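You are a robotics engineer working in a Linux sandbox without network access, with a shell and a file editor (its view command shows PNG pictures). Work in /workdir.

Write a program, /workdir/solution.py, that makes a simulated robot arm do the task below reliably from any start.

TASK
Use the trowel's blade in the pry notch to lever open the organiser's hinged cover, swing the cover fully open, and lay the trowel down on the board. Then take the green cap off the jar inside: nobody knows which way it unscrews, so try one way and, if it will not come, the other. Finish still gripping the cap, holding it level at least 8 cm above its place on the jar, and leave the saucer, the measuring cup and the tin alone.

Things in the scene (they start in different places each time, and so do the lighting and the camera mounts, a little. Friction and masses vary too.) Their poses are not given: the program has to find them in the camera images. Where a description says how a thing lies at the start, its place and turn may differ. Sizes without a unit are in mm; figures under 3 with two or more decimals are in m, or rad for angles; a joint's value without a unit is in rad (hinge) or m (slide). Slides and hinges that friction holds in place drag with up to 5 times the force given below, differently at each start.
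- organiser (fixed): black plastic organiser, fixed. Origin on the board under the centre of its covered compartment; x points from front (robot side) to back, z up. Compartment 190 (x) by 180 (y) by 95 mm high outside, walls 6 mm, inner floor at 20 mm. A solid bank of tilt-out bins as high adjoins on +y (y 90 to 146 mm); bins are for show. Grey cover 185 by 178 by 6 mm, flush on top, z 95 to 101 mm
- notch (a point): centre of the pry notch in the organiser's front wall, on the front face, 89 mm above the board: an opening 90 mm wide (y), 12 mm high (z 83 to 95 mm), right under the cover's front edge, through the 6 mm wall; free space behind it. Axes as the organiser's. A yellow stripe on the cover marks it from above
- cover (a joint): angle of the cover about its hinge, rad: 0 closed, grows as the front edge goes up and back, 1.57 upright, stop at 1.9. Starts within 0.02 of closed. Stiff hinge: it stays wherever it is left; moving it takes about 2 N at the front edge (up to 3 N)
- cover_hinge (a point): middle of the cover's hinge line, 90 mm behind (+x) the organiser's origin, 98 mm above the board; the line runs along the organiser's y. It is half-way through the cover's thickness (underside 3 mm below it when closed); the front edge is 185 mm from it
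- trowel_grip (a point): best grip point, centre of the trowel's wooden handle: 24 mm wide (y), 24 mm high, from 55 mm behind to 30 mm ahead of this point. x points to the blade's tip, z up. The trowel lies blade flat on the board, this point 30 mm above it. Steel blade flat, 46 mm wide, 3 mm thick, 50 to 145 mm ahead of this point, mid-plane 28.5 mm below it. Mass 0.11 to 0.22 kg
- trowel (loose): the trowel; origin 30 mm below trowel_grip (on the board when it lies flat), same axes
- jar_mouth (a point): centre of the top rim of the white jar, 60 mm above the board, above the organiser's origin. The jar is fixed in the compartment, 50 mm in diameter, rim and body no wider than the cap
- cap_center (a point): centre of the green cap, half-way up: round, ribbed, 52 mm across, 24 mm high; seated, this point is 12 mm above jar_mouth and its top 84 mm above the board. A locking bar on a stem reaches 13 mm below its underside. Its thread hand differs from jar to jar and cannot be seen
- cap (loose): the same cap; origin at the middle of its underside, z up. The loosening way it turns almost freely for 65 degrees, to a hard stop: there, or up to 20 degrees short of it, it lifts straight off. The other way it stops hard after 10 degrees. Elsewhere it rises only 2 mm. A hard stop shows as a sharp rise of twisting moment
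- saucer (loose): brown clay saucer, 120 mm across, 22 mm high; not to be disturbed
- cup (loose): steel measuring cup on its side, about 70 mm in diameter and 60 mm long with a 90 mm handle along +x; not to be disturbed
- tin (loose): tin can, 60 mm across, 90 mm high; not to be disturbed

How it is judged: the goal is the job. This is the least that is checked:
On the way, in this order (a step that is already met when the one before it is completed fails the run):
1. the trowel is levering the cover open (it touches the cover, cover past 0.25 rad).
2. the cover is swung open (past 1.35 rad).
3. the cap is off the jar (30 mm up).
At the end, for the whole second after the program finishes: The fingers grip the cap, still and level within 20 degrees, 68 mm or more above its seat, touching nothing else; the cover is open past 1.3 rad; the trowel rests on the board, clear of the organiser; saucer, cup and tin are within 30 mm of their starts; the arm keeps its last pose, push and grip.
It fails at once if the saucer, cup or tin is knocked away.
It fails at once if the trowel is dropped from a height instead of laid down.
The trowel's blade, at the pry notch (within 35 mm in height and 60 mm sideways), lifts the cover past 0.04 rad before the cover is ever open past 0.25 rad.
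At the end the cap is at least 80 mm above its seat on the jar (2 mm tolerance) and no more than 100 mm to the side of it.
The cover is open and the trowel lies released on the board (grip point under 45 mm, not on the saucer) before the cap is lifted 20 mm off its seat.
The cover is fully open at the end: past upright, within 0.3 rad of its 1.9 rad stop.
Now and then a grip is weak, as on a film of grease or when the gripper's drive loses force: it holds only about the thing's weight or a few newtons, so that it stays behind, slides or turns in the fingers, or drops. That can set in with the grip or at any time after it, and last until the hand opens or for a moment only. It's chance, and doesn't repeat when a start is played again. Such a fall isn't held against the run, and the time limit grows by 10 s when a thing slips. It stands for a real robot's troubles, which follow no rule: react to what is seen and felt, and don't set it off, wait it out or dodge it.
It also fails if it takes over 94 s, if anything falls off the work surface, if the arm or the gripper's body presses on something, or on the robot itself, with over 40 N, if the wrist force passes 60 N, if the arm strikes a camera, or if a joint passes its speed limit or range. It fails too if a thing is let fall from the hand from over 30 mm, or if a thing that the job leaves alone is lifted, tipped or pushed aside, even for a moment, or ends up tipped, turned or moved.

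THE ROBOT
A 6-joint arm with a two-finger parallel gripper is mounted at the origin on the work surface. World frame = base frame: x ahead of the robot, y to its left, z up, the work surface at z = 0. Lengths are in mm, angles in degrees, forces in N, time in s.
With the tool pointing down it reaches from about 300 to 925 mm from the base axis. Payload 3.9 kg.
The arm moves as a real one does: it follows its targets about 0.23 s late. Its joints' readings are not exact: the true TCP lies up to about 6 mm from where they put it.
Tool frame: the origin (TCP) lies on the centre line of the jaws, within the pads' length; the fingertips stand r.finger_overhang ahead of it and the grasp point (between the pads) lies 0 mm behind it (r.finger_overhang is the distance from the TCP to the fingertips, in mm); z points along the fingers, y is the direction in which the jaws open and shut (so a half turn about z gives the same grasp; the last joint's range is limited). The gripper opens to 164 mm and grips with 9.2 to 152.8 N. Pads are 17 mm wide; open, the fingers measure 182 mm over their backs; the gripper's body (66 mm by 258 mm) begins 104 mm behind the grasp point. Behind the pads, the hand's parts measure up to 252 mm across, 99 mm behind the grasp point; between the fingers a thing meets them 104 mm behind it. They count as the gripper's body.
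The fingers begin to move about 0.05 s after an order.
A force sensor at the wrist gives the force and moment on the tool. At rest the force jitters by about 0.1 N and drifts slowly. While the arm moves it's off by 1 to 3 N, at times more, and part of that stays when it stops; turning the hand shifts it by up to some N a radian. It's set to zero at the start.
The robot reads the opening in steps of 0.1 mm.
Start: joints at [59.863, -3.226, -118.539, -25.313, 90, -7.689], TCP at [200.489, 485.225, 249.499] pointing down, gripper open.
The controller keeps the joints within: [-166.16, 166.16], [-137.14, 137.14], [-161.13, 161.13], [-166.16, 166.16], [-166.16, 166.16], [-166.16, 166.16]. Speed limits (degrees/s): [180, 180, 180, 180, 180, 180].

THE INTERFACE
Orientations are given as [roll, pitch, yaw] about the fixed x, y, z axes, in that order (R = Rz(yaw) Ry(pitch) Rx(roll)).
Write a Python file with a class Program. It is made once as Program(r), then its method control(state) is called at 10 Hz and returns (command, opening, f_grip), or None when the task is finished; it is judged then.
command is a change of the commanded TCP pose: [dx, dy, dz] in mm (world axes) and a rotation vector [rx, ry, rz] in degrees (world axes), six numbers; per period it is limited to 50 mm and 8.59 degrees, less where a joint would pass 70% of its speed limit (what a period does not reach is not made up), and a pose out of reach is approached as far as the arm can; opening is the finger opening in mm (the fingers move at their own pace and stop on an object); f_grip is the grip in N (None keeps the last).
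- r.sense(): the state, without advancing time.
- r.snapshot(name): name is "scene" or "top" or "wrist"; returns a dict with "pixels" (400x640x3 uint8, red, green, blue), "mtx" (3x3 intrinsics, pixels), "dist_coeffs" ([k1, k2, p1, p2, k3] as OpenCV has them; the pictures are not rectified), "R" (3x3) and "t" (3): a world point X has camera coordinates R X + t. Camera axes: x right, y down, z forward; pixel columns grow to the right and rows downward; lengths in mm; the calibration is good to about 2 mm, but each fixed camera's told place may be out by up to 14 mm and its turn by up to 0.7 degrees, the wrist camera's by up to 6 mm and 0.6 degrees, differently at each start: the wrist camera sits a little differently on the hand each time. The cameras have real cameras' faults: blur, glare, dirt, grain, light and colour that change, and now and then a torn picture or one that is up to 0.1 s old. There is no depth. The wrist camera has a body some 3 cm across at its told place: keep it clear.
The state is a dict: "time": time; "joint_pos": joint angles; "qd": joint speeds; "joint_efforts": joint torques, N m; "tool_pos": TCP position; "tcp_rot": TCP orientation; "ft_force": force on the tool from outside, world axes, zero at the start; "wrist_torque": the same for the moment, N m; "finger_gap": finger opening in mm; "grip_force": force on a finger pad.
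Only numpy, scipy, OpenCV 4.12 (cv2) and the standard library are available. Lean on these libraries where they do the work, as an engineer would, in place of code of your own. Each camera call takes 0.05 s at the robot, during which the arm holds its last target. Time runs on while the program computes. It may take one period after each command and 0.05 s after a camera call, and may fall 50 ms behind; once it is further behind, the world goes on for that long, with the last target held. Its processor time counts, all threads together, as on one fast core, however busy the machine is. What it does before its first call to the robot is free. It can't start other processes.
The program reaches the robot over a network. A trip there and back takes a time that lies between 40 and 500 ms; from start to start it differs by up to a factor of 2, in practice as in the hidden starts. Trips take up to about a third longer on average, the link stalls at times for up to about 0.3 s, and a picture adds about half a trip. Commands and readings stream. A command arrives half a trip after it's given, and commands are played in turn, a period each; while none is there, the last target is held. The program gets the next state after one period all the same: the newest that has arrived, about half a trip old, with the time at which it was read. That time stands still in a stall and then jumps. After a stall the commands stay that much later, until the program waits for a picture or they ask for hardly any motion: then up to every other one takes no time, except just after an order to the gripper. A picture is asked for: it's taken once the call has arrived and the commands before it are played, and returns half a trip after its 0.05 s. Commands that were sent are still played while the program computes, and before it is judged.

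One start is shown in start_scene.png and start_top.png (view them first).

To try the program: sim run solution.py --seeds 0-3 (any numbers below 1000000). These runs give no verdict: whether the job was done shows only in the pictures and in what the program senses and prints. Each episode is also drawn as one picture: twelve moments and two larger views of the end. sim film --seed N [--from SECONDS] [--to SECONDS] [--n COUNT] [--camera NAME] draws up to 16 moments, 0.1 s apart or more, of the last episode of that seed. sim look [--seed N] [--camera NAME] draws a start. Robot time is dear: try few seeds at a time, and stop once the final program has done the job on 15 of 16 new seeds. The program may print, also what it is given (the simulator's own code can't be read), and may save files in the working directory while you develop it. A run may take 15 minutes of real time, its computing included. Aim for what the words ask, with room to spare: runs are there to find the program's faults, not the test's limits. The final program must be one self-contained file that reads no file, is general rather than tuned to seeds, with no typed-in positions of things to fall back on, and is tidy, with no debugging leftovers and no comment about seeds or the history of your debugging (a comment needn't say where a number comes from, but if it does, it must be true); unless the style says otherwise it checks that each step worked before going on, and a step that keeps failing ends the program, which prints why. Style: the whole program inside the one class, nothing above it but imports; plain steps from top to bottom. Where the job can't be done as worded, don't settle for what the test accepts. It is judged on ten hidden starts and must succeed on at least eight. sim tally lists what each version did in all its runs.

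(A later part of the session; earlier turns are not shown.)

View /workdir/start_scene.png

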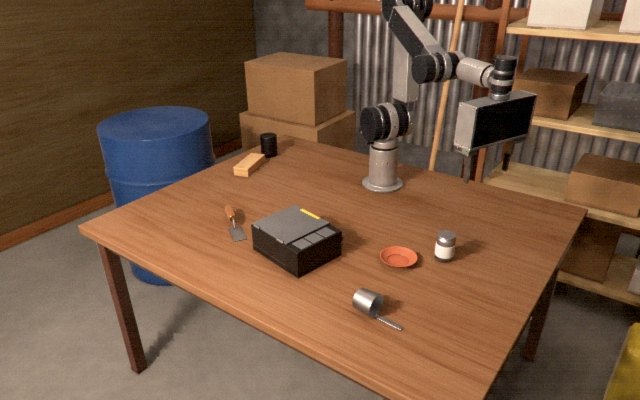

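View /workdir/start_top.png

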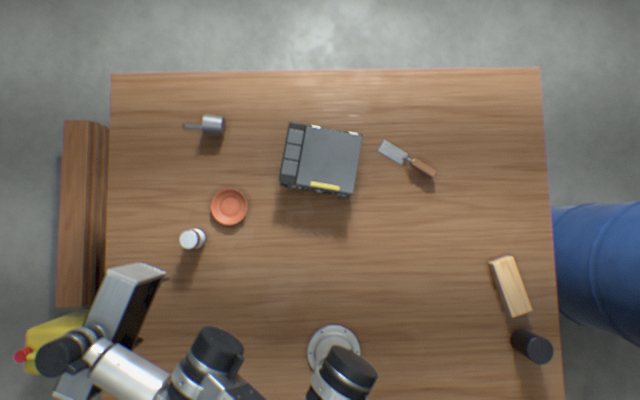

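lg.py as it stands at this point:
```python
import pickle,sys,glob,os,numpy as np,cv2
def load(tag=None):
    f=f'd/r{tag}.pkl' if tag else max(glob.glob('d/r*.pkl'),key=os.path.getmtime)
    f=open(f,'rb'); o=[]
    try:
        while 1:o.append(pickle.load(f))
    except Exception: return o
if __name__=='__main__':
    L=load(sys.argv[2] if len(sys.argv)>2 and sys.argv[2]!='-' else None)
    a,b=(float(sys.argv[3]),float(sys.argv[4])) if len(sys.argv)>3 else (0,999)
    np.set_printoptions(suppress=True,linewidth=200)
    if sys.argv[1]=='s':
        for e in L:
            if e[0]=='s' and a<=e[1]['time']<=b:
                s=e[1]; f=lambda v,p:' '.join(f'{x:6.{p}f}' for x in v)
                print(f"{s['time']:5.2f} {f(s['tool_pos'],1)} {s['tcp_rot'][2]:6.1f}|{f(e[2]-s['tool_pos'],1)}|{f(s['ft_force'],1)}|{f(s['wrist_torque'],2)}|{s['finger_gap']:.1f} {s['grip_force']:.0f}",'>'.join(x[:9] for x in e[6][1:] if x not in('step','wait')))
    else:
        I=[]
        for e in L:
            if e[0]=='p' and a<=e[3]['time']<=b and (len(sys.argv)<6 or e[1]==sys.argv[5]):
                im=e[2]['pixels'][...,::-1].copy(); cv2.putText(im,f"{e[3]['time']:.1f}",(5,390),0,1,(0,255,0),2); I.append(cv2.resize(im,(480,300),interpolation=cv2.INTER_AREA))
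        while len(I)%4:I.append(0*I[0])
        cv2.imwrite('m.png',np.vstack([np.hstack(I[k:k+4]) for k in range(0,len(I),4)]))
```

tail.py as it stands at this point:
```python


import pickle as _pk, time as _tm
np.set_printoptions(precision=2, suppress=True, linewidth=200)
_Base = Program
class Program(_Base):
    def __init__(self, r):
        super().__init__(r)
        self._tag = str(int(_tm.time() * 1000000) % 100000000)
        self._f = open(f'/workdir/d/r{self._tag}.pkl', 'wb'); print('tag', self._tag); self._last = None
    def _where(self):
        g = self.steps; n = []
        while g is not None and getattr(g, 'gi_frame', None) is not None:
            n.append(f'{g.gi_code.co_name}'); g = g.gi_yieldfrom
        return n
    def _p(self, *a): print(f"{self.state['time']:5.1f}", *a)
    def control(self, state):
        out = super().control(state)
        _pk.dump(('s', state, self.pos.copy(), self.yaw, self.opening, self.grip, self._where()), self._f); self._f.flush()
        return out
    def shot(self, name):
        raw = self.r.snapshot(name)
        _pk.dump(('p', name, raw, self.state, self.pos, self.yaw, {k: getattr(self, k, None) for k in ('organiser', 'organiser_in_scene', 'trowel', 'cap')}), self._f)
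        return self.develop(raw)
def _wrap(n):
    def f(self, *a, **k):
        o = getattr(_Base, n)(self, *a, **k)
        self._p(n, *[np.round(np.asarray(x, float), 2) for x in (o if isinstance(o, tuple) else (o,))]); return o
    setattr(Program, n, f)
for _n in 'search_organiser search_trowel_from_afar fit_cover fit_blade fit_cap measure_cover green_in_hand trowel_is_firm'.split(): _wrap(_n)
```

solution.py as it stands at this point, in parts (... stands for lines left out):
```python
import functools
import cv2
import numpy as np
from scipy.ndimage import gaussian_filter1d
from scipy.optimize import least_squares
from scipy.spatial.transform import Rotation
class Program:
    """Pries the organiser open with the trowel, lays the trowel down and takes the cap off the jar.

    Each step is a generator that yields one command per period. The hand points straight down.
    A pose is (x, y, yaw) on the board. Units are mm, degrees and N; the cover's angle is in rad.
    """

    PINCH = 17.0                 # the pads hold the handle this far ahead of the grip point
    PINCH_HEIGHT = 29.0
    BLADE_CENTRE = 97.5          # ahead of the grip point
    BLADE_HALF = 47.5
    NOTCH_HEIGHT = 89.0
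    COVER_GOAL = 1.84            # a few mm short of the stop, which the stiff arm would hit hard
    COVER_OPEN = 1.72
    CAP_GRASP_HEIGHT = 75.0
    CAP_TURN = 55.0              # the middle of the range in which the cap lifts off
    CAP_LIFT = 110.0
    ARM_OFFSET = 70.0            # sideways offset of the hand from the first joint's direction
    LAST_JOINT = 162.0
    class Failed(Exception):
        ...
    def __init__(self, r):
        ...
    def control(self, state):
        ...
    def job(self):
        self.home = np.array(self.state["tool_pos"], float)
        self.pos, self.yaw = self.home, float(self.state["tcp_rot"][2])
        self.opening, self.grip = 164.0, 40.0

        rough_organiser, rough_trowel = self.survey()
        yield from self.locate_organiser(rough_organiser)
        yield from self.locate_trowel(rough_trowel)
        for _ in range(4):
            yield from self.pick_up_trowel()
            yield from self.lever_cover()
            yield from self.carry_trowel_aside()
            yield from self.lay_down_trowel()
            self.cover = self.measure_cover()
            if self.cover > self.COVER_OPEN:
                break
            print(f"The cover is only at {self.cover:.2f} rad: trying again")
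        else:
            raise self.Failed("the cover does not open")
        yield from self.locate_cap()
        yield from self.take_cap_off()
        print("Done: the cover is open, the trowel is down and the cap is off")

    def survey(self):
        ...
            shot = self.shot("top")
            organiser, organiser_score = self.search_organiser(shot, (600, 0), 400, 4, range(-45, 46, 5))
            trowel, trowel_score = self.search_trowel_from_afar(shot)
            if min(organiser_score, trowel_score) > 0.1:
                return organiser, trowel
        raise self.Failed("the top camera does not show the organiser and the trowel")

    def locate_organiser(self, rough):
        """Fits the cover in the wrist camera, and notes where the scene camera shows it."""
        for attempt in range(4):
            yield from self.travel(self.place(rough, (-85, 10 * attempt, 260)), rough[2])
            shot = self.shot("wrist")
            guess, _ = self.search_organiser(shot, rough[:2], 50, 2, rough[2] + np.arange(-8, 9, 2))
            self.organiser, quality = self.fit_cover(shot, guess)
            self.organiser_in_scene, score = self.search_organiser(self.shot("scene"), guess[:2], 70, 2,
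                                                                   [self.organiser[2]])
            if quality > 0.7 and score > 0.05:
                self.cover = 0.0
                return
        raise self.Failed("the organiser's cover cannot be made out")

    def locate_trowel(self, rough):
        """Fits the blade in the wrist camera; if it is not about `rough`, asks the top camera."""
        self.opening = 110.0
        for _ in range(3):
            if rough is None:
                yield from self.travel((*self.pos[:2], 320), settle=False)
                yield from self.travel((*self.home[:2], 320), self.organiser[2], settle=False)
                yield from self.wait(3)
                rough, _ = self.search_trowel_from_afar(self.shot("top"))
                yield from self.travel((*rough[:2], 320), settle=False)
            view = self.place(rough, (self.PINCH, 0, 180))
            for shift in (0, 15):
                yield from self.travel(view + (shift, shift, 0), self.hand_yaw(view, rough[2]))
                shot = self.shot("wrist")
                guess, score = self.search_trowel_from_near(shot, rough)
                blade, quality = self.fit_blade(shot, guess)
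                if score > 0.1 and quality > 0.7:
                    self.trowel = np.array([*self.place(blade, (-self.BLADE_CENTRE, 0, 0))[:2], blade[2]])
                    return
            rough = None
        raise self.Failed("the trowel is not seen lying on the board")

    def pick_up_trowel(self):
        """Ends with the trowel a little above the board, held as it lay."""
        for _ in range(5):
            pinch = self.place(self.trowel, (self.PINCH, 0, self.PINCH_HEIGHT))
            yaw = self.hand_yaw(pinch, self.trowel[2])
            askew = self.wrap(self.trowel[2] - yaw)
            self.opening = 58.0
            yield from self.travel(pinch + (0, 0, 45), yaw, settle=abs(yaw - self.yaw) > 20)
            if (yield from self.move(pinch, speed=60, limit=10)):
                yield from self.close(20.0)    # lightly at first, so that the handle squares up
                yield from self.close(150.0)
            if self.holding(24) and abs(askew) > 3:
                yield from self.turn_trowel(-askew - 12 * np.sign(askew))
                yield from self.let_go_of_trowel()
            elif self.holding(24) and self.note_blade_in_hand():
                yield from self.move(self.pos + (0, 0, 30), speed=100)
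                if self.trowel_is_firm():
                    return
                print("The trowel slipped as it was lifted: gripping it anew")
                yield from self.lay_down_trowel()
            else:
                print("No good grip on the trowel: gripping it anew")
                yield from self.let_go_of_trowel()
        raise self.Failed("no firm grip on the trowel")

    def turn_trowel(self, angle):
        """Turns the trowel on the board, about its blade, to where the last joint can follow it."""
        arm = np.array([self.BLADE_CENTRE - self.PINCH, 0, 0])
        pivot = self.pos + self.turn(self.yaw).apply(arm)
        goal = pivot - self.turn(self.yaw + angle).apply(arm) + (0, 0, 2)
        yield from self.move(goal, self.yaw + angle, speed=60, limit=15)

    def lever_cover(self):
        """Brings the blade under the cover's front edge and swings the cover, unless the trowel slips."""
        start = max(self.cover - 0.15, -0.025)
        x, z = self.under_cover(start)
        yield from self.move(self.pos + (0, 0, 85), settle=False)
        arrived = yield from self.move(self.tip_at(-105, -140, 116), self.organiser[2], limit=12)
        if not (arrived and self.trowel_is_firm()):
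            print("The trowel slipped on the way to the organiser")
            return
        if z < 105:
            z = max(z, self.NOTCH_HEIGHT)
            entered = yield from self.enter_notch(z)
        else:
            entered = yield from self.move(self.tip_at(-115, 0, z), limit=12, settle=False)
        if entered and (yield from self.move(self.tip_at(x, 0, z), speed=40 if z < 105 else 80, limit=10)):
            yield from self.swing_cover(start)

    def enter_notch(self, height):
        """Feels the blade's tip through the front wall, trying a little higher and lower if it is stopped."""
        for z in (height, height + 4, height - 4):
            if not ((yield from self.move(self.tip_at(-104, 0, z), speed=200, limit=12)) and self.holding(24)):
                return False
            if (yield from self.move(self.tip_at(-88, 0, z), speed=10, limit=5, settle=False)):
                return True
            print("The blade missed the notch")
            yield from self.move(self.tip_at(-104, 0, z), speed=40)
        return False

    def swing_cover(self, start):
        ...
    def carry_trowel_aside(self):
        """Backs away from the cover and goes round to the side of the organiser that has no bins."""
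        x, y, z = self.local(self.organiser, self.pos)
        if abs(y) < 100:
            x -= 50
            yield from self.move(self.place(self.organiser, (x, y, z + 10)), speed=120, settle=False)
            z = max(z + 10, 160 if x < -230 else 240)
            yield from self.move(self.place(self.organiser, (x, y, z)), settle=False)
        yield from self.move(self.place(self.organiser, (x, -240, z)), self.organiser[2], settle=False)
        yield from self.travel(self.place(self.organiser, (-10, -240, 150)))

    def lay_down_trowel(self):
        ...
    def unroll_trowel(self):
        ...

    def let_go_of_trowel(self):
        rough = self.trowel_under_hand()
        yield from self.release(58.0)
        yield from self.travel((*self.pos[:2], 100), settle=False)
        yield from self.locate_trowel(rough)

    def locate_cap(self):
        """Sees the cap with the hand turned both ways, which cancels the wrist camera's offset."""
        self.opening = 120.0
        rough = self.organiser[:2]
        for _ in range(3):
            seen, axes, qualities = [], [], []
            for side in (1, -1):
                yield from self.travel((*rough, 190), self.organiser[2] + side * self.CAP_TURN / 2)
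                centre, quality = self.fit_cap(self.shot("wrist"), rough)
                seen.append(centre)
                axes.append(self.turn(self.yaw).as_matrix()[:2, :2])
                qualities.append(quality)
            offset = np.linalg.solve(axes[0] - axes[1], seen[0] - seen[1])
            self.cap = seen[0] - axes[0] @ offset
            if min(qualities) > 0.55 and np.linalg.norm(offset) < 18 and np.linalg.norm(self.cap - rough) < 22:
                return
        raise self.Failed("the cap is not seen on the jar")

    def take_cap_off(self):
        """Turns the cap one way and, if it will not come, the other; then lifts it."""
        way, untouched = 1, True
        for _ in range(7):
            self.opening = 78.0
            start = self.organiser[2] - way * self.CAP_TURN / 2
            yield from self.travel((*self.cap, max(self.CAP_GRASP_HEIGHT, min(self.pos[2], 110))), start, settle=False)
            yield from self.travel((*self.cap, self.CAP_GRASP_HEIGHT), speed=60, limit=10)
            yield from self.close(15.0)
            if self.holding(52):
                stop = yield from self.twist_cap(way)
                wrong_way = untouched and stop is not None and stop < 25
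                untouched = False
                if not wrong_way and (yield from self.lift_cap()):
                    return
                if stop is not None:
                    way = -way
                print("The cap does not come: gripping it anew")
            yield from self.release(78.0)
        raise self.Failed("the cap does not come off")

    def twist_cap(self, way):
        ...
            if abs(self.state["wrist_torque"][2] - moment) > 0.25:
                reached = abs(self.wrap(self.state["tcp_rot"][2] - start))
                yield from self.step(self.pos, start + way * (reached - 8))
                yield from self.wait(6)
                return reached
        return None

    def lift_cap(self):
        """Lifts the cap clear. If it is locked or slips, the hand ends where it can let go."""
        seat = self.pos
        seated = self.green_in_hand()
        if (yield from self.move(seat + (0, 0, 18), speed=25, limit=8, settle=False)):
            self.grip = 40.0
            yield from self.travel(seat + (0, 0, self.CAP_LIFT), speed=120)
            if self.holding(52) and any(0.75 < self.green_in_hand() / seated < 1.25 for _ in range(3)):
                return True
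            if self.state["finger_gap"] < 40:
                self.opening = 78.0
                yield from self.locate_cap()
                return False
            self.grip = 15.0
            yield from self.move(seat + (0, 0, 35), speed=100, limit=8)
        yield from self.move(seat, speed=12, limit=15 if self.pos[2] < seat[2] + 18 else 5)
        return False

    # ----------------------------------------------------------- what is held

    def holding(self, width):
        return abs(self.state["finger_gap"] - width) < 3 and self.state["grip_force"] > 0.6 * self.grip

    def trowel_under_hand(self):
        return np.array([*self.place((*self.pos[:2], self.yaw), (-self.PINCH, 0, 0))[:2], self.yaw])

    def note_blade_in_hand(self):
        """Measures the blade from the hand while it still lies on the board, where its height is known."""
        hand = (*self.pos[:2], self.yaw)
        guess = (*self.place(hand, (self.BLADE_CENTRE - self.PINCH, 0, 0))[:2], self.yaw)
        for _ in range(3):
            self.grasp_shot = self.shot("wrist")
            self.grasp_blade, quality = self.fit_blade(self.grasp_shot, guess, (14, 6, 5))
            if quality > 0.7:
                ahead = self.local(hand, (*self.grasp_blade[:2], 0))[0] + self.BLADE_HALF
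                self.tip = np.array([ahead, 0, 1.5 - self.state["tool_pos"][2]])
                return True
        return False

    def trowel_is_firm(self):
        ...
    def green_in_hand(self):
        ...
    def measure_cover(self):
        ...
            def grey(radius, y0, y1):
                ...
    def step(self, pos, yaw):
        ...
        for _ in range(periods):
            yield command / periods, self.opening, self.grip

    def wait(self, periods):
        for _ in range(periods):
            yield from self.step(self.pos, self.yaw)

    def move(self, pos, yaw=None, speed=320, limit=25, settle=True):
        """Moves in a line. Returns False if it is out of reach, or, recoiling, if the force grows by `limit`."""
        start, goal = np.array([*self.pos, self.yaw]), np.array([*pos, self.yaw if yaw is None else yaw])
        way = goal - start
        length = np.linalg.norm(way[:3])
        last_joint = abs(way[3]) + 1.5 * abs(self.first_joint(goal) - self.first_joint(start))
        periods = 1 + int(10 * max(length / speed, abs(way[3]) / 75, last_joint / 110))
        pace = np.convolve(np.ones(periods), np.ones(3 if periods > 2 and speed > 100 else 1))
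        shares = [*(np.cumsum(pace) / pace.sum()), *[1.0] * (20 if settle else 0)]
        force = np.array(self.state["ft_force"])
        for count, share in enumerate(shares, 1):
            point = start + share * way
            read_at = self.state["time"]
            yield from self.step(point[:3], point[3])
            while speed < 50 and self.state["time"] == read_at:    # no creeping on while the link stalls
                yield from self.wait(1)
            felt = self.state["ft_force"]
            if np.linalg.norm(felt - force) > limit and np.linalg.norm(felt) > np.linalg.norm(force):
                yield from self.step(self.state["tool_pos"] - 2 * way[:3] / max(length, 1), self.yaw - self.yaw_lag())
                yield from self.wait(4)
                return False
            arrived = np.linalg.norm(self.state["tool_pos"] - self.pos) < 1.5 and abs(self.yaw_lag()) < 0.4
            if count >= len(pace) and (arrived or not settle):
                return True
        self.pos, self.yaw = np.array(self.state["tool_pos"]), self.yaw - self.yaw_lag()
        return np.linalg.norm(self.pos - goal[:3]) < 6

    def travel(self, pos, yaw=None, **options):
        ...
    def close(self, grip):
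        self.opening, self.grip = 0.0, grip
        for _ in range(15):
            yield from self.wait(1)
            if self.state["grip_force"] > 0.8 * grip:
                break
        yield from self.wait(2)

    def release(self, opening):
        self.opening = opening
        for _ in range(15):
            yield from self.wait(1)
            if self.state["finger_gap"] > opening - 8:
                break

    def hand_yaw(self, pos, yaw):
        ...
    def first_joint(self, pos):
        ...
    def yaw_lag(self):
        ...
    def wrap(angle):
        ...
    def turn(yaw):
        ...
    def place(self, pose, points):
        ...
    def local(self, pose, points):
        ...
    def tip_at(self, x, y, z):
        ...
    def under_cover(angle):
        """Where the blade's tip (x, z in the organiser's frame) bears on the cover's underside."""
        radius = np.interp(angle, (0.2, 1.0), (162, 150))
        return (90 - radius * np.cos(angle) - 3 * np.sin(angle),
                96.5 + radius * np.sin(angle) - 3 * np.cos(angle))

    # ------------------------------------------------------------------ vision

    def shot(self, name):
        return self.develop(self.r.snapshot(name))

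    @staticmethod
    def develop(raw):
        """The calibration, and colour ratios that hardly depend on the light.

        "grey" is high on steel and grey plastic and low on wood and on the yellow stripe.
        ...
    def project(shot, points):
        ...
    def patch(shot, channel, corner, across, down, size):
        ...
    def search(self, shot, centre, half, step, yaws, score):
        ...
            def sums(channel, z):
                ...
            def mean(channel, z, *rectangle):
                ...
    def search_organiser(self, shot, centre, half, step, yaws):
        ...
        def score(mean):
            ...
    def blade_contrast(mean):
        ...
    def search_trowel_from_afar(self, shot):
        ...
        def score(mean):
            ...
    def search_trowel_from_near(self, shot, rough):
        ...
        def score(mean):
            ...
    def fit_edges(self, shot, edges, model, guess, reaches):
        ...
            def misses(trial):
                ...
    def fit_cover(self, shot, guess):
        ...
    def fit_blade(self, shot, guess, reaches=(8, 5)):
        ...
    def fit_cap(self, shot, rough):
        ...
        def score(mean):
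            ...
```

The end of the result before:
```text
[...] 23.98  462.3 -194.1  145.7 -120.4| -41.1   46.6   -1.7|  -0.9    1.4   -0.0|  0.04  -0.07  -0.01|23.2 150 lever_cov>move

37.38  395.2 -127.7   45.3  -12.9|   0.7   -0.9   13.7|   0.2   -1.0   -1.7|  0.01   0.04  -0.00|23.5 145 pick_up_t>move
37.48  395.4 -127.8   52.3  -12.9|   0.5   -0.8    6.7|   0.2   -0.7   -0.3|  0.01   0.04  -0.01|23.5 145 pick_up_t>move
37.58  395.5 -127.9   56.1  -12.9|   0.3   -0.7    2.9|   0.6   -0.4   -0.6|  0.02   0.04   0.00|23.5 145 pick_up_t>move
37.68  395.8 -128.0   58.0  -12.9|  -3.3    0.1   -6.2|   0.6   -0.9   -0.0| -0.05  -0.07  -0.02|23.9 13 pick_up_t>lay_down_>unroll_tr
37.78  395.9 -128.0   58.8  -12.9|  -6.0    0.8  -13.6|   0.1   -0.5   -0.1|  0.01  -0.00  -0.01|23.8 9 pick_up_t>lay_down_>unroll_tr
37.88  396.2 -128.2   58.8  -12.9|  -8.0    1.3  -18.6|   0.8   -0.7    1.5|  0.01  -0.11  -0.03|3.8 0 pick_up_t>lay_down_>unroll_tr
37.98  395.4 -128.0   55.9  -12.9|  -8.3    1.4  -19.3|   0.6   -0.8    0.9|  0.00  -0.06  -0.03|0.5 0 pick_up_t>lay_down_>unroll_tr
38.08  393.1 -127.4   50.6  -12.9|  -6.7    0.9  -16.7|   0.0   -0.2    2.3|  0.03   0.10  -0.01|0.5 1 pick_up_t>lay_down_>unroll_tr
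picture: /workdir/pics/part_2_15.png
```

```bash
cd /workdir; python3 - <<'E'
s=open('solution.py').read()
def rep(a,b):
    global s
    assert s.count(a)==1,a
    s=s.replace(a,b)
def block(a,b,new):
    global s
    i=s.index(a); j=s.index(b,i); s=s[:i]+new+s[j:]
rep("    PINCH = 17.0 ","    PINCH = 18.0 ")
rep("    NOTCH_HEIGHT = 89.0\n","    BESIDE = (-10.0, -250.0)     # in the organiser's frame: room to turn the trowel and to lay it down\n    NOTCH_HEIGHT = 89.0\n")
rep("        self.opening, self.grip = 164.0, 40.0\n","        self.opening, self.grip = 164.0, 40.0\n        self.camera_error = np.zeros(2)\n")
block("    def locate_organiser","    def locate_trowel",'''    def locate_organiser(self, rough):
        """Measures the organiser's pose and the wrist camera's error, and notes where the scene camera shows it."""
        def fit(shot):
            guess, _ = self.search_organiser(shot, rough[:2], 50, 2, rough[2] + np.arange(-8, 9, 2))
            return self.fit_cover(shot, guess)

        for attempt in range(3):
            view = self.place(rough, (-68, 0, 305 + 20 * attempt))
            self.organiser, error, quality = yield from self.look_twice(view, rough[2], 20, fit)
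            if quality > 0.65:
                self.organiser_in_scene, score = self.search_organiser(self.shot("scene"), self.organiser[:2], 70, 2,
                                                                       [self.organiser[2]])
                if score > 0.05:
                    self.camera_error, self.cover = error, 0.0
                    return
        raise self.Failed("the organiser's cover cannot be made out")

''')
rep('''        self.opening = 110.0
        for _ in range(3):
            if rough is None:''','''        self.opening = 54.0
        for _ in range(3):
            if rough is None:''')
block("    def pick_up_trowel","    def turn_trowel",'''    def pick_up_trowel(self):
        """Ends beside the organiser, the trowel held as it lay and pointing the way it has to go in."""
        for _ in range(6):
            pinch = self.place(self.trowel, (self.PINCH, 0, self.PINCH_HEIGHT))
            yaw = self.hand_yaw(pinch, self.trowel[2])
            askew = self.wrap(self.trowel[2] - yaw)
            yield from self.travel(pinch + (0, 0, 45), yaw, settle=abs(yaw - self.yaw) > 20)
            if (yield from self.move(pinch, speed=60, limit=10)):
                yield from self.close(20.0)    # lightly at first, so that the handle squares up
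                self.grip = 150.0
                yield from self.wait(3)
            if self.holding(self.HANDLE) and abs(askew) > 2:
                yield from self.turn_trowel(-askew - 12 * np.sign(askew))
                yield from self.let_go_of_trowel()
            elif self.holding(self.HANDLE) and self.note_blade_in_hand():
                if (yield from self.carry_trowel_low()) and self.trowel_is_firm():
                    return
                print("The trowel slipped as it was carried: gripping it anew")
                yield from self.lay_down_trowel()
            else:
                print("No good grip on the trowel: gripping it anew")
                yield from self.let_go_of_trowel()
        raise self.Failed("no firm grip on the trowel")

''')
block("    def lever_cover","        if not (arrived",'''    def carry_trowel_low(self):
        """Skims the board, so that a fall does no harm: first clear of the organiser, then round."""
        x, y, z = self.local(self.organiser, self.pos) + (0, 0, 18)
        for point, speed in (((x, y, z), 60), ((x, min(y, self.BESIDE[1]), z), 250), ((*self.BESIDE, z), 250)):
            pos = self.place(self.organiser, point)
            yaw = np.clip(self.yaw, *(self.first_joint(pos) + (-self.LAST_JOINT, self.LAST_JOINT)))
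            if not (yield from self.move(pos, yaw, speed, limit=12, settle=False, held=self.HANDLE)):
                return False
        return (yield from self.move(self.pos, self.organiser[2], limit=12, held=self.HANDLE))

    def lever_cover(self):
        """Brings the blade under the cover's front edge and swings the cover, unless the trowel slips."""
        start = max(self.cover - 0.15, -0.025)
        x, z = self.under_cover(start)
        arrived = yield from self.move(self.tip_at(-105, -140, 105), limit=12, held=self.HANDLE)
''')
rep("self.move(self.tip_at(-115, 0, z), limit=12, settle=False)","self.move(self.tip_at(-115, 0, z), limit=12, held=self.HANDLE)")
rep("speed=40 if z < 105 else 80, limit=10)):","speed=40 if z < 105 else 80, limit=10, held=self.HANDLE)):")
rep("if not ((yield from self.move(self.tip_at(-104, 0, z), speed=200, limit=12)) and self.holding(24)):","if not (yield from self.move(self.tip_at(-104, 0, z), speed=200, limit=12, held=self.HANDLE)):")
block("        yield from self.move(self.place(self.organiser, (x, -240, z))","    def locate_cap",'''        yield from self.move(self.place(self.organiser, (x, self.BESIDE[1], z)), settle=False)
        yield from self.travel(self.place(self.organiser, (*self.BESIDE, 150)))

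    def lay_down_trowel(self):
        """Lowers the trowel on to the board, lets go, and checks that it lies there."""
        above, down = (*self.pos[:2], self.PINCH_HEIGHT + 8), (*self.pos[:2], self.PINCH_HEIGHT)
        if self.trowel_is_firm() and (yield from self.move(above, speed=120, limit=10, held=self.HANDLE)):
            yield from self.move(down, speed=10, limit=4)
        else:
            yield from self.unroll_trowel()
        yield from self.let_go_of_trowel()

    def unroll_trowel(self):
        """Lays down a trowel that hangs askew: with a light grip, the hand swings down about its tip."""
        if self.holding(self.HANDLE):
            self.grip = 15.0
        yield from self.wait(2)
        backward = self.turn(self.yaw).apply((-1, 0, 0))
        rest = self.state["ft_force"][2]
        for _ in range(60):
            height, push = self.pos[2], self.state["ft_force"][2] - rest
            if self.state["finger_gap"] < self.HANDLE - 6:
                print("The trowel has fallen from the fingers")
                self.opening = 54.0
                yield from self.step(self.state["tool_pos"] + (0, 0, 10), self.yaw)
                return
            if height <= self.PINCH_HEIGHT + 1 or (push > 6 and height < 50):
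                break
            back = 0.0 if height > 135 else height / 137
            down = np.sqrt(1 - back ** 2) if push < 6 else -0.2
            stride = np.interp(height, (self.PINCH_HEIGHT + 3, 70, 100), (1.5, 3, 8))
            yield from self.step(self.pos + stride * (back * backward - (0, 0, down)), self.yaw)
        else:
            raise self.Failed("the trowel cannot be lowered on to the board")
        yield from self.wait(3)

    def let_go_of_trowel(self):
        rough = self.place((*self.pos[:2], self.yaw), (-self.PINCH, 0, 0))
        yield from self.release(54.0)
        yield from self.travel((*self.pos[:2], max(self.pos[2], 120)), settle=False)
        yield from self.locate_trowel(np.array([*rough[:2], self.yaw]))

''')
block("    def locate_cap","    def take_cap_off",'''    def locate_cap(self):
        self.opening = 120.0
        rough = self.organiser[:2]
        for _ in range(3):
            self.cap, _, quality = yield from self.look_twice((*rough, 190), self.organiser[2], self.CAP_TURN / 2,
                                                              lambda shot: self.fit_cap(shot, rough))
            if quality > 0.55 and np.linalg.norm(self.cap - rough) < 20:
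                return
        raise self.Failed("the cap is not seen on the jar")

''')
block("    def trowel_under_hand","    def note_blade","")
block("    def lift_cap","    # ----",'''    def lift_cap(self):
        """Lifts the cap clear. If it is locked or slips, the hand ends where it can let go."""
        seat = self.pos
        seated = self.green_in_hand()
        if (yield from self.move(seat + (0, 0, 18), speed=25, limit=8, settle=False, held=self.CAP)):
            lifted = yield from self.move(seat + (0, 0, self.CAP_LIFT), speed=120, held=self.CAP)
            if lifted and any(0.75 < self.green_in_hand() / seated < 1.25 for _ in range(3)):
                yield from self.wait(2)
                if self.holding(self.CAP):
                    return True
        if self.pos[2] > seat[2] + 38:
            yield from self.move(seat + (0, 0, 38), speed=100, limit=8)
        if self.state["finger_gap"] > self.CAP - 6:
            yield from self.move(seat, speed=15, limit=6)
        return False

''')
rep('''            if self.holding(52):
                stop = yield from self.twist_cap(way)
                wrong_way = untouched and stop is not None and stop < 25
                untouched = False
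                if not wrong_way and (yield from self.lift_cap()):
                    return
                if stop is not None:
                    way = -way
                print("The cap does not come: gripping it anew")
            yield from self.release(78.0)
''','''            if self.holding(self.CAP):
                stop = yield from self.twist_cap(way)
                wrong_way = untouched and stop is not None and stop < 25
                untouched = False
                if not wrong_way and self.holding(self.CAP):
                    if (yield from self.lift_cap()):
                        return
                    if self.pos[2] > self.CAP_GRASP_HEIGHT + 10:
                        print("The cap slipped as it was lifted")
                        yield from self.release(78.0)
                        yield from self.locate_cap()
                        continue
                if stop is not None:
                    way = -way
            print("The cap does not come: gripping it anew")
            yield from self.release(78.0)
''')
s=s.replace("self.holding(24)","self.holding(self.HANDLE)")
rep("    PINCH = 18.0 ","    HANDLE = 24.0                # widths between the fingers\n    CAP = 52.0\n    PINCH = 18.0 ")
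rep("limit=25, settle=True):","limit=25, settle=True, held=None):")
rep('''"""Moves in a line. Returns False if it is out of reach, or, recoiling, if the force grows by `limit`."""''','''"""Moves in a line and tells whether it got there.

        It recoils if the force grows by `limit` or if the grip on a thing `held` mm wide gives way.
        """''')
rep('''            if np.linalg.norm(felt - force) > limit and np.linalg.norm(felt) > np.linalg.norm(force):
''','''            bumped = np.linalg.norm(felt - force) > limit and np.linalg.norm(felt) > np.linalg.norm(force)
            if bumped or (held and not self.holding(held)):
''')
rep("        for _ in range(15):\n            yield from self.wait(1)\n            if self.state[\"grip_force\"]","        for _ in range(10):\n            yield from self.wait(1)\n            if self.state[\"grip_force\"]")
rep('''    def shot(self, name):
        return self.develop(self.r.snapshot(name))
''','''    def look_twice(self, pos, yaw, swivel, fit):
        """Fits a thing with the hand turned to either side, which cancels the wrist camera's error.

        Returns the thing's pose, that error (x, y in the hand's frame) and the worse fit's quality.
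        """
        poses, axes, qualities = [], [], []
        for side in (1, -1):
            yield from self.travel(pos, yaw + side * swivel)
            pose, quality = fit(self.shot("wrist"))
            poses.append(pose)
            axes.append(self.turn(self.yaw).as_matrix()[:2, :2])
            qualities.append(quality)
        error = np.linalg.solve(axes[0] - axes[1], (poses[0] - poses[1])[:2])
        pose = np.mean(poses, axis=0)
        pose[:2] -= np.mean(axes, axis=0) @ error
        return pose, error, min(qualities) * (np.linalg.norm(error) < 18)

    def shot(self, name):
        shot = self.develop(self.r.snapshot(name))
        if name == "wrist":
            shot["t"] += shot["R"] @ self.turn(self.yaw).apply((*self.camera_error, 0))
        return shot
''')
open('solution.py','w').write(s)

t=open('tail.py').read()
t=t.replace('''        raw = self.r.snapshot(name)
''','''        raw = self._r.snapshot(name)
        self.r = type('R', (), {'snapshot': staticmethod(lambda n: raw)})
''').replace("return self.develop(raw)","return super().shot(name)").replace("super().__init__(r)","super().__init__(r); self._r = r; self._weak = False")
t=t.replace("        _pk.dump(('s'","""        weak = self.opening == 0 and 15 < state['finger_gap'] and 0 < state['grip_force'] < 0.6 * self.grip and 'close' not in self._where() and self._last == self.grip
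        if weak and not self._weak: self._p('weak?', round(state['grip_force'], 1), round(state['finger_gap'], 1), self._where()[1:3])
        self._weak = weak; self._hist = (getattr(self, '_hist', [0, 0, 0]) + [self.grip])[-4:]; self._last = self._hist[0]
        _pk.dump(('s'""")
t=t.replace("def _wrap(n):","""def _lt(self, *a):
    o = yield from _Base.look_twice(self, *a)
    self._p('look_twice', *o); return o
Program.look_twice = _lt
def _wrap(n):""").replace("search_organiser search_trowel_from_afar fit_cover fit_blade fit_cap measure_cover green_in_hand trowel_is_firm","fit_blade measure_cover green_in_hand")
open('tail.py','w').write(t)
E
(cat solution.py tail.py inject.py; echo "PLAN=[('swing_cover',24)]; HIDE=True") > dev.py; sim run dev.py --seeds 15
```

```text
seed 15: ran (80.09 s, 0.28 s of it while the program computed)
  peaks (forces smoothed over 0.04 s; joint_speed as a share of its limit): {'wrist_N': 30.26, 'joint_speed': 0.41}
  printed:
    tag 62077932
      4.1 look_twice [565.48  65.27 -12.72] [-3.34  6.11] 1.0
      7.5 fit_blade [ 487.31 -281.55  152.56    1.03    1.04] 1.0
     13.0 fit_blade [ 481.93 -282.56  175.93    1.03    1.04] 1.0
    No good grip on the trowel: gripping it anew
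     17.5 fit_blade [ 481.98 -281.71 -184.29    1.03    1.04] 1.0
    No good grip on the trowel: gripping it anew
     22.0 fit_blade [ 481.88 -280.84 -184.49    1.03    1.04] 1.0
     24.9 fit_blade [ 479.34 -280.73 -184.23    1.03    1.05] 1.0
     29.4 fit_blade [ 479.65 -280.7  -184.27    1.04    1.05] 1.0
     31.2 fit_blade [ 479.19 -280.68 -184.3     1.03    1.05] 1.0
     37.8 INJECT swing_cover
    The swing is broken off: the cover does not follow the blade
     41.4 fit_blade [ 477.31 -277.07 -185.21    1.      0.96] 0.32
     41.4 fit_blade [ 478.82 -277.46 -183.65    1.01    0.96] 0.16
     41.4 fit_blade [ 475.45 -277.07 -183.57    0.98    0.95] 0.26
     47.8 fit_blade [ 470.16 -168.18  -12.85    1.03    1.05] 1.0
     47.8 measure_cover 0.8
    The cover is only at 0.80 rad: trying again
     50.9 fit_blade [ 471.42 -168.93  -13.65    1.03    1.04] 1.0
     52.7 fit_blade [ 470.93 -168.83  -13.66    1.04    1.05] 1.0
     54.5 fit_blade [ 471.29 -168.96  -13.69    1.03    1.05] 1.0
     63.4 fit_blade [ 471.3  -168.91  -13.82    1.03    1.05] 1.0
     68.1 fit_blade [ 578.65 -193.63  -13.59    1.03    1.05] 1.0
     68.1 measure_cover 1.84
     71.5 look_twice [565.02  65.11] [ 0.15 -0.51] 1.0
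     76.1 green_in_hand 0.37
     78.4 green_in_hand 0.4
    Done: the cover is open, the trowel is down and the cap is off
seed 15 drawn, picture: /workdir/pics/film_13_15.png
1 run
```

```bash
cd /workdir; python3 lg.py s - 14.8 16.4 | cut -c1-140; echo; python3 lg.py s - 19.3 20.8 | cut -c1-140; echo; python3 lg.py s - 37 47 | cut -c1-140|awk 'NR%2'; sim film --seed 15 --from 37.5 --to 46.5 --n 16
```

```text
14.89  561.4 -287.8   31.5  175.9|  -0.1   -0.4   -2.5|  -0.6   -0.4    0.2| -0.03  -0.02   0.00|54.0 0 pick_up_t>move
14.99  561.4 -287.9   30.4  175.9|  -0.2   -0.4   -1.4|  -0.3   -0.4    0.3| -0.01  -0.03   0.01|54.0 0 pick_up_t>close
15.09  561.5 -287.8   29.9  175.9|  -0.2   -0.4   -0.9|  -0.3   -0.5    0.4| -0.02  -0.02   0.01|54.0 0 pick_up_t>close
15.19  561.5 -287.9   29.7  175.9|  -0.2   -0.3   -0.7|  -0.4   -0.3    0.2| -0.02  -0.02   0.01|45.8 0 pick_up_t>close
15.29  561.5 -287.9   29.6  175.9|  -0.2   -0.4   -0.6|  -0.5   -0.4    0.2| -0.02  -0.03  -0.00|31.8 0 pick_up_t>close
15.39  561.5 -287.9   29.6  175.9|  -0.3   -0.3   -0.6|  -0.7   -0.2    0.8|  0.03   0.03  -0.01|23.9 20 pick_up_t>close
15.49  561.5 -287.9   29.6  175.9|  -0.2   -0.3   -0.6|  -0.7   -0.2    1.1|  0.06   0.05   0.00|23.9 20 pick_up_t>close
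15.59  561.5 -287.9   29.6  175.9|  -0.3   -0.3   -0.6|  -0.4   -0.2    1.1|  0.04  -0.05  -0.01|23.9 20 pick_up_t
15.69  561.5 -287.9   29.6  175.9|  -0.3   -0.3   -0.6|  -0.2   -0.3    1.2|  0.04  -0.09  -0.01|23.9 24 pick_up_t
15.79  561.5 -287.9   29.6  175.9|  -0.3   -0.3   -0.6|  -0.3   -0.2    1.2|  0.07  -0.08  -0.01|23.9 24 pick_up_t
15.89  561.5 -287.8   29.6  175.9|  -0.3   -0.4   -0.6|  -0.1   -0.2    1.4|  0.07  -0.11  -0.01|23.9 24 pick_up_t>let_go_of>release
15.99  561.5 -287.9   29.6  175.9|  -0.3   -0.3   -0.6|  -0.1   -0.3    1.4|  0.08  -0.12  -0.01|23.9 24 pick_up_t>let_go_of>release
16.09  561.4 -287.8   29.4  175.9|  -0.1   -0.4   -0.4|  -0.5   -0.3    0.3| -0.02  -0.02   0.00|32.0 0 pick_up_t>let_go_of>release
16.19  561.4 -287.8   29.4  175.9|  -0.1   -0.4    9.7|  -0.5   -0.3    0.3| -0.00  -0.01  -0.01|46.1 0 pick_up_t>let_go_of>travel>move
16.29  561.4 -287.8   29.4  175.9|  -0.1   -0.5   30.0|  -0.5   -0.3    0.2| -0.02  -0.01  -0.00|53.0 0 pick_up_t>let_go_of>travel>move
16.39  561.1 -287.6   29.8  175.9|   0.2   -0.6   59.9|  -0.5   -0.1   -0.9| -0.04  -0.04   0.00|53.9 0 pick_up_t>let_go_of>travel>move

19.33  561.4 -287.2   31.5  175.7|  -0.1   -0.4   -2.5|  -0.9    0.3    0.1| -0.02  -0.02  -0.01|54.0 0 pick_up_t>move
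19.43  561.5 -287.3   30.4  175.7|  -0.2   -0.4   -1.4|  -0.7    0.1    0.4| -0.03  -0.01  -0.03|54.0 0 pick_up_t>close
19.53  561.5 -287.3   30.0  175.7|  -0.2   -0.3   -1.0|  -0.4    0.2    0.4| -0.03  -0.03  -0.01|54.0 0 pick_up_t>close
19.63  561.5 -287.3   29.8  175.7|  -0.3   -0.3   -0.8|  -0.6   -0.0    0.4| -0.03  -0.02   0.00|45.8 0 pick_up_t>close
19.73  561.5 -287.3   29.6  175.7|  -0.2   -0.3   -0.6|  -0.7    0.0    0.6| -0.03  -0.02  -0.00|31.8 0 pick_up_t>close
19.83  561.5 -287.3   29.6  175.7|  -0.2   -0.3   -0.6|  -0.8    0.1    1.0|  0.03   0.03  -0.01|23.9 20 pick_up_t>close
19.93  561.5 -287.3   29.6  175.7|  -0.2   -0.4   -0.6|  -0.7    0.3    1.2|  0.06   0.04  -0.01|23.9 20 pick_up_t>close
20.03  561.5 -287.3   29.6  175.7|  -0.3   -0.3   -0.6|  -0.4   -0.0    1.1|  0.02  -0.04  -0.01|23.9 20 pick_up_t
20.13  561.5 -287.3   29.6  175.7|  -0.3   -0.4   -0.6|  -0.4    0.1    1.2|  0.01  -0.03  -0.02|23.6 54 pick_up_t
20.23  561.5 -287.3   29.5  175.7|  -0.2   -0.3   -0.5|  -0.4    0.1    1.4|  0.01  -0.06  -0.01|23.6 54 pick_up_t
20.32  561.5 -287.3   29.6  175.7|  -0.3   -0.3   -0.6|  -0.2    0.1    1.5|  0.02  -0.08  -0.00|23.6 54 pick_up_t>let_go_of>release
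20.43  561.5 -287.3   29.6  175.7|  -0.3   -0.3   -0.6|  -0.3    0.1    1.5|  0.00  -0.08  -0.02|23.6 54 pick_up_t>let_go_of>release
20.53  561.4 -287.3   29.4  175.7|  -0.1   -0.4   -0.4|  -0.6   -0.1    0.5| -0.03  -0.01  -0.00|31.8 0 pick_up_t>let_go_of>release
20.63  561.4 -287.3   29.4  175.7|  -0.1   -0.4   -0.4|  -0.5   -0.1    0.6| -0.03  -0.01  -0.02|45.8 0 pick_up_t>let_go_of>release
20.73  561.4 -287.2   29.4  175.7|  -0.1   -0.4    9.7|  -0.5   -0.0    0.5| -0.03  -0.01  -0.00|53.0 0 pick_up_t>let_go_of>travel>move

37.05  383.3  107.1  183.3  -12.7|  16.5   -4.4   27.0|  -3.3    0.4   -6.7|  0.49   1.73  -0.06|23.2 150 lever_cov>swing_cov
37.25  391.7  105.1  198.2  -12.7|  19.2   -5.0   24.8|  -3.8    0.5   -6.6|  0.52   1.84  -0.06|23.2 150 lever_cov>swing_cov
37.45  401.7  102.8  212.6  -12.7|  21.5   -5.4   21.7|  -5.4    0.6   -5.8|  0.52   1.97  -0.06|23.2 150 lever_cov>swing_cov
37.65  412.9  100.2  224.9  -12.7|  23.7   -5.9   19.0|  -4.6    0.5   -4.5|  0.54   2.05  -0.07|23.2 150 lever_cov>swing_cov
37.85  426.2   97.0  236.8  -12.7|  24.2   -5.8   15.6|   0.3   -1.8   -1.2| -0.17   0.07  -0.07|24.0 150 lever_cov>swing_cov
38.05  439.4   93.9  246.2  -12.7|  25.2   -5.8   14.1|   0.3   -0.9   -1.5|  0.07   0.20  -0.03|24.0 150 lever_cov>swing_cov
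38.25  452.7   91.0  254.2  -12.7|   2.1   -0.8    8.1|  -0.3   -0.7   -0.2|  0.05   0.18  -0.01|24.0 150 carry_tro>move
38.45  459.9   89.4  259.7  -12.7| -24.5    5.2    6.6|   0.9   -0.5   -1.4|  0.05   0.02  -0.00|24.0 150 carry_tro>move
38.65  451.1   91.2  264.2  -12.7| -32.0    7.1    5.5|   0.7   -1.3   -1.2|  0.01  -0.07  -0.02|24.0 150 carry_tro>move
38.85  433.4   95.4  267.7  -12.7| -17.6    3.6    2.6|   1.0   -0.8   -1.1|  0.01   0.08  -0.01|24.0 150 carry_tro>move
39.05  420.7   98.4  270.2  -12.7| -11.7  -29.9    0.1|   0.3   -0.2   -1.0|  0.04   0.11  -0.02|24.0 150 carry_tro>move
39.25  415.2   92.2  270.7  -12.7| -20.0  -84.6   -0.4|   0.0    1.7   -1.5|  0.24   0.00  -0.01|24.0 150 carry_tro>move
39.45  407.1   55.5  270.9  -12.7| -25.7 -108.9   -0.6|   0.7    1.0   -1.0|  0.12  -0.02  -0.01|24.0 150 carry_tro>move
39.65  395.2   -0.4  271.0  -12.7| -27.6 -113.9   -0.7|   0.6   -1.6   -2.3|  0.04   0.01  -0.01|24.0 150 carry_tro>move
39.85  382.1  -60.4  271.0  -12.7| -21.3  -84.5   -0.7|  -0.5   -0.1   -0.2|  0.03   0.01  -0.02|24.0 150 carry_tro>move
40.05  369.0 -113.0  270.6  -12.7|  15.1  -37.0  -20.3|   0.9   -1.8   -1.0| -0.21   0.04  -0.01|24.0 150 carry_tro>travel>move
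40.25  368.7 -139.1  266.5  -12.7|  62.0  -21.5  -56.3|  -1.8    0.1    0.7| -0.10   0.18  -0.01|24.0 150 carry_tro>travel>move
40.45  395.5 -151.9  243.7  -12.7|  81.9  -19.2  -73.7|  -0.5    0.3    0.4| -0.01   0.11  -0.00|24.0 150 carry_tro>travel>move
40.65  436.9 -162.4  206.5  -12.7|  63.8  -14.0  -56.5|  -1.1   -0.8   -1.7|  0.00   0.03  -0.02|24.0 150 carry_tro>travel>move
40.85  476.5 -171.3  171.4  -12.7|  24.2   -5.1  -21.4|   1.6   -0.9   -0.4| -0.03  -0.15  -0.02|24.0 150 carry_tro>travel>move
41.05  494.8 -175.0  154.1  -12.7|   5.9   -1.4   -4.1|   0.6   -0.9   -2.5| -0.01  -0.07  -0.01|24.0 150 carry_tro>travel>move
41.25  499.7 -175.9  151.2  -12.7|   1.0   -0.5   -1.2|   0.5   -0.2   -1.1|  0.00  -0.01   0.00|24.0 150 carry_tro>travel>move
41.91  500.9 -175.9  150.5  -12.7|  -0.2   -0.4   -0.5|   0.1   -0.3   -0.9|  0.00   0.01   0.01|24.0 15 lay_down_>unroll_tr
42.11  500.9 -176.0  150.5  -12.7|  -0.2   -0.4  -16.5|  -0.0   -0.2   -0.9|  0.00   0.01  -0.01|24.0 15 lay_down_>unroll_tr
42.31  502.0 -176.6  146.6  -12.7| -16.5    3.6  -16.3|   0.4   -0.5   -0.8| -0.01  -0.00  -0.01|24.0 15 lay_down_>unroll_tr
42.51  496.5 -174.5  135.7  -12.7| -25.7    4.9  -10.8|   0.7   -0.7   -1.6| -0.01  -0.05  -0.00|24.0 15 lay_down_>unroll_tr
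42.71  483.6 -171.7  129.8  -12.7| -26.8    5.3  -11.8|   0.2    0.0   -1.2| -0.00  -0.01  -0.00|24.0 15 lay_down_>unroll_tr
42.91  469.4 -168.9  124.2  -12.7| -25.8    5.4  -14.8|   0.6   -0.3   -1.0|  0.02   0.02  -0.02|24.0 15 lay_down_>unroll_tr
43.11  455.5 -165.9  117.1  -12.7| -24.2    5.1  -17.7|   0.2   -1.0   -1.3|  0.01   0.03  -0.01|24.0 15 lay_down_>unroll_tr
43.31  442.5 -163.0  108.4  -12.7| -21.4    4.5  -19.5|   0.1   -1.2   -1.1|  0.02   0.03  -0.02|24.0 15 lay_down_>unroll_tr
43.51  430.8 -160.3   98.8  -12.7| -16.8    3.5  -18.8|   0.2   -0.8   -1.3|  0.02   0.03  -0.00|24.0 15 lay_down_>unroll_tr
43.71  421.0 -158.1   88.5  -12.7| -11.9    2.4  -15.6|  -0.4   -0.1   -1.1|  0.01   0.03  -0.01|24.0 15 lay_down_>unroll_tr
43.91  414.1 -156.5   79.8  -12.7|  -8.2    1.5  -12.5|   0.2    0.0   -1.1|  0.01   0.06  -0.01|24.0 15 lay_down_>unroll_tr
44.11  409.5 -155.5   73.1  -12.7|  -6.4    1.1  -10.8|   0.3    0.0    0.7|  0.00  -0.07  -0.00|24.0 15 lay_down_>unroll_tr
44.31  406.0 -154.7   67.4  -12.7|  -5.2    0.9   -9.8|  -0.3   -0.3    0.4| -0.04  -0.13  -0.02|24.0 15 lay_down_>unroll_tr
44.51  403.2 -154.0   62.3  -12.7|  -4.4    0.6   -9.2|  -0.3   -0.6    0.4| -0.05  -0.08  -0.03|24.0 15 lay_down_>unroll_tr
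44.70  401.0 -153.5   57.7  -12.7|  -3.8    0.5   -8.9|   0.0   -0.5    0.8| -0.05  -0.06  -0.02|24.0 15 lay_down_>unroll_tr
44.91  398.9 -153.0   53.1  -12.7|  -3.2    0.3   -8.2|   0.3   -0.8    0.2| -0.04  -0.06  -0.04|24.0 15 lay_down_>unroll_tr
45.11  397.2 -152.6   48.9  -12.7|  -2.7    0.2   -7.7|   0.1   -0.7    0.4| -0.05  -0.06  -0.03|24.0 15 lay_down_>unroll_tr
45.31  395.8 -152.3   44.9  -12.7|  -2.4    0.1   -7.3|  -0.3   -0.8    0.3| -0.08  -0.07  -0.03|24.0 15 lay_down_>unroll_tr
45.50  394.6 -152.1   41.4  -12.7|  -2.1    0.1   -7.0|  -0.2   -0.8    0.8| -0.07  -0.08  -0.02|24.0 15 lay_down_>unroll_tr
45.70  393.6 -151.8   37.9  -12.7|  -1.8    0.0   -6.5|   0.1   -0.6    0.6| -0.06  -0.07  -0.04|24.0 15 lay_down_>unroll_tr
45.91  392.7 -151.6   34.6  -12.7|  -1.2   -0.1   -4.7|   0.3   -0.9    0.5| -0.06  -0.08  -0.03|24.0 15 lay_down_>unroll_tr
46.11  392.0 -151.5   31.7  -12.7|  -0.5   -0.3   -1.8|   0.2   -0.6    0.6| -0.07  -0.13  -0.04|24.0 15 lay_down_>unroll_tr
46.27  391.8 -151.4   30.8  -12.7|  -0.3   -0.3   -0.9|   0.2   -0.4    0.4| -0.07  -0.12  -0.05|24.0 9 lay_down_>let_go_of>release
46.51  391.6 -151.4   30.4  -12.7|  -0.2   -0.4    9.5|   0.4   -0.0    0.2| -0.01  -0.03  -0.01|46.1 0 lay_down_>let_go_of>travel>move
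46.71  391.2 -151.2   31.1  -12.7|   0.2   -0.6   58.8|   0.8    0.0   -0.1| -0.04  -0.08  -0.02|53.9 0 lay_down_>let_go_of>travel>move
46.91  390.9 -151.0   50.0  -12.7|   0.6   -0.8   70.0|   0.4    0.1   -2.0| -0.01  -0.03  -0.02|54.0 0 lay_down_>let_go_of>travel>move
picture: /workdir/pics/part_3_15.png
```

```bash
cd /workdir; cat > pk.py <<'E'
from lg import *
for tag in sys.argv[1:] or [None]:
    d={}
    for e in load(tag):
        if e[0]=='s' and len(e[6])>1:
            k='>'.join(x for x in e[6][1:3] if x not in('step','wait','move','travel')); f=np.linalg.norm(e[1]['ft_force'])
            if f>d.get(k,(8,))[0]: d[k]=(round(float(f)),round(e[1]['time'],1))
    print(tag,d)
E
python3 pk.py; python3 lg.py s - 64.3 67 | cut -c1-140; python3 lg.py s - 8.5 11.5 | cut -c1-140 | awk 'NR%2'
```

```text
None {'lever_cover>swing_cover': (8, 37.0)}
64.37  501.1 -176.1  102.2  -12.7|  -0.4   -0.3  -42.6|   0.2   -0.1    0.1|  0.01   0.04  -0.02|23.2 150 lay_down_>move
64.47  501.1 -176.1   91.0  -12.7|  -0.4   -0.3  -42.7|  -0.5   -0.0   -1.3|  0.00   0.04   0.01|23.2 150 lay_down_>move
64.57  501.1 -176.1   79.7  -12.7|  -0.4   -0.3  -39.0|   0.3   -1.0   -2.2|  0.01   0.03  -0.02|23.2 150 lay_down_>move
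64.67  501.1 -176.1   68.4  -12.7|  -0.4   -0.3  -31.4|   0.4   -0.2   -0.9| -0.00   0.03  -0.01|23.2 150 lay_down_>move
64.77  501.0 -176.1   57.5  -12.7|  -0.3   -0.3  -20.5|   0.4   -0.2   -1.6|  0.01   0.03  -0.01|23.2 150 lay_down_>move
64.87  500.8 -176.0   48.5  -12.7|  -0.2   -0.4  -11.5|   0.7    0.2   -2.0|  0.02   0.06  -0.01|23.2 150 lay_down_>move
64.97  500.7 -175.9   42.5  -12.7|  -0.1   -0.4   -5.5|  -0.0   -0.4   -1.9|  0.01   0.04  -0.01|23.2 150 lay_down_>move
65.07  500.8 -176.0   39.6  -12.7|  -0.1   -0.4   -2.6|   0.2   -0.5   -1.3|  0.01   0.03  -0.02|23.2 150 lay_down_>move
65.17  500.9 -176.0   38.5  -12.7|  -0.2   -0.3   -1.5|   0.3   -0.6   -1.1|  0.02   0.03  -0.01|23.2 150 lay_down_>move
65.27  501.0 -176.1   38.0  -12.7|  -0.3   -0.3   -1.9|   0.1   -0.6   -0.7|  0.02   0.00  -0.02|23.2 150 lay_down_>move
65.37  501.0 -176.1   37.8  -12.7|  -0.3   -0.3   -2.6|   0.1   -0.5   -0.8|  0.02   0.02  -0.01|23.2 150 lay_down_>move
65.47  501.0 -176.0   37.6  -12.7|  -0.3   -0.3   -3.3|   0.0   -0.4   -0.6|  0.01   0.01  -0.00|23.2 150 lay_down_>move
65.57  501.0 -176.0   37.1  -12.7|  -0.3   -0.4   -3.6|  -0.1   -0.1   -0.7|  0.01   0.02  -0.00|23.2 150 lay_down_>move
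65.67  500.9 -176.0   36.3  -12.7|  -0.2   -0.4   -3.8|   0.3   -0.3   -0.8|  0.01   0.01  -0.00|23.2 150 lay_down_>move
65.77  500.9 -176.0   35.5  -12.7|  -0.2   -0.4   -3.8|   0.5   -0.2   -0.7|  0.02   0.04  -0.01|23.2 150 lay_down_>move
65.87  500.9 -176.0   34.6  -12.7|  -0.2   -0.4   -3.8|  -0.1   -0.3   -1.0|  0.02   0.03  -0.01|23.2 150 lay_down_>move
65.97  500.9 -176.0   33.7  -12.7|  -0.2   -0.4   -3.8|   0.1   -0.3   -1.2|  0.01   0.03  -0.01|23.2 150 lay_down_>move
66.07  500.9 -176.0   32.8  -12.7|  -0.3   -0.4   -3.8|   0.1   -0.4   -1.0|  0.01   0.03  -0.00|23.2 150 lay_down_>move
66.17  500.9 -176.0   32.0  -12.7|  -0.2   -0.4   -3.0|   0.3   -0.1   -1.1| -0.01   0.04   0.00|23.2 150 lay_down_>move
66.27  500.9 -176.0   31.1  -12.7|  -0.2   -0.4   -2.1|   0.3   -0.2   -1.1| -0.00   0.04  -0.02|23.2 150 lay_down_>move
66.37  500.9 -176.0   30.3  -12.7|  -0.2   -0.4   -1.3|   0.3   -0.0   -0.8|  0.02   0.04  -0.02|23.2 150 lay_down_>let_go_of>release
66.46  501.0 -176.0   30.0  -12.7|  -0.3   -0.4   -1.0|  -0.3   -0.1    1.3|  0.11   0.06  -0.00|23.2 150 lay_down_>let_go_of>release
66.57  501.1 -176.1   29.8  -12.7|  -0.4   -0.3   -0.8|   0.2   -0.4    0.2| -0.01  -0.02  -0.01|31.3 0 lay_down_>let_go_of>release
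66.67  501.0 -176.0   29.7  -12.7|  -0.4   -0.3   -0.7|   0.0   -0.6    0.3|  0.00  -0.03  -0.01|45.4 0 lay_down_>let_go_of>release
66.77  501.0 -176.0   29.6  -12.7|  -0.3   -0.4    9.5|   0.1   -0.5    0.2| -0.02  -0.01  -0.00|52.9 0 lay_down_>let_go_of>travel>move
66.87  501.0 -176.0   29.5  -12.7|  -0.3   -0.4   29.8|   0.1   -0.5    0.2| -0.01  -0.03  -0.03|53.9 0 lay_down_>let_go_of>travel>move
66.97  500.6 -175.8   30.1  -12.7|   0.1   -0.6   59.6|   0.6   -0.2   -0.5| -0.01  -0.05  -0.01|54.0 0 lay_down_>let_go_of>travel>move
 8.50  558.1 -318.5   85.9  162.0|  -0.2    0.4  -28.7|  -0.2   -0.3   -0.3| -0.02  -0.01  -0.01|54.0 0 pick_up_t>move
 8.70  558.2 -318.6   69.0  162.0|  -0.3    0.4  -23.1|  -0.7   -0.0   -0.2| -0.02  -0.03  -0.00|54.0 0 pick_up_t>move
 8.90  558.1 -318.3   56.7  162.0|  -0.3    0.1  -22.1|  -0.8   -0.2    0.7| -0.02  -0.03  -0.01|54.0 0 pick_up_t>move
 9.10  558.2 -318.0   45.1  162.0|  -0.3   -0.2  -16.1|  -0.0    0.1    0.6| -0.02  -0.01  -0.01|54.0 0 pick_up_t>move
 9.30  558.0 -317.8   34.3  162.0|  -0.1   -0.4   -5.3|  -0.4   -0.2   -0.1| -0.01  -0.01   0.00|54.0 0 pick_up_t>move
 9.50  558.1 -317.8   30.4  162.0|  -0.2   -0.4   -1.4|  -0.7    0.0    0.3| -0.03  -0.01   0.01|54.0 0 pick_up_t>close
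 9.70  558.1 -317.9   29.8  162.0|  -0.3   -0.3   -0.8|  -0.6   -0.0    0.2| -0.02  -0.02   0.01|45.8 0 pick_up_t>close
 9.90  558.2 -317.8   29.6  162.0|  -0.3   -0.4   -0.6|  -0.9   -0.2    0.7| -0.04   0.03   0.01|25.6 18 pick_up_t>close
10.10  558.2 -317.8   29.6  162.1|  -0.3   -0.4   -0.6|  -0.9   -0.3    1.3| -0.04   0.03   0.00|25.6 18 pick_up_t
10.30  558.2 -317.8   29.6  162.0|  -0.3   -0.3   -0.6|  -1.0   -0.2    1.4| -0.06   0.09   0.03|24.1 140 pick_up_t
10.50  558.2 -317.8   29.6  162.0|   1.2   11.4    0.2|  -0.9   -0.3    1.7| -0.07   0.08   0.03|24.1 140 pick_up_t>turn_trow>move
10.70  558.7 -314.5   29.5  164.7|   2.2   19.8    1.1|   0.5   -2.0    4.8| -0.25  -0.06   0.04|24.1 140 pick_up_t>turn_trow>move
10.90  559.5 -304.3   29.5  171.9|   2.1   15.5    1.5|  -0.5   -0.7    1.0| -0.16  -0.03   0.04|24.1 140 pick_up_t>turn_trow>move
11.10  560.4 -293.1   29.6  179.7|   1.2    4.3    1.4|  -0.8    0.4   -1.3|  0.04  -0.10   0.03|24.1 140 pick_up_t>turn_trow>move
11.30  561.2 -289.0   30.3 -177.2|   0.4    0.2    0.7|  -0.6   -0.4   -0.9| -0.00  -0.11   0.02|24.1 140 pick_up_t>turn_trow>move
11.50  561.6 -288.5   31.1 -176.6|   0.0   -0.3   -0.1|  -0.3   -0.6   -1.2| -0.01  -0.12   0.03|24.1 140 pick_up_t>let_go_of>release
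```

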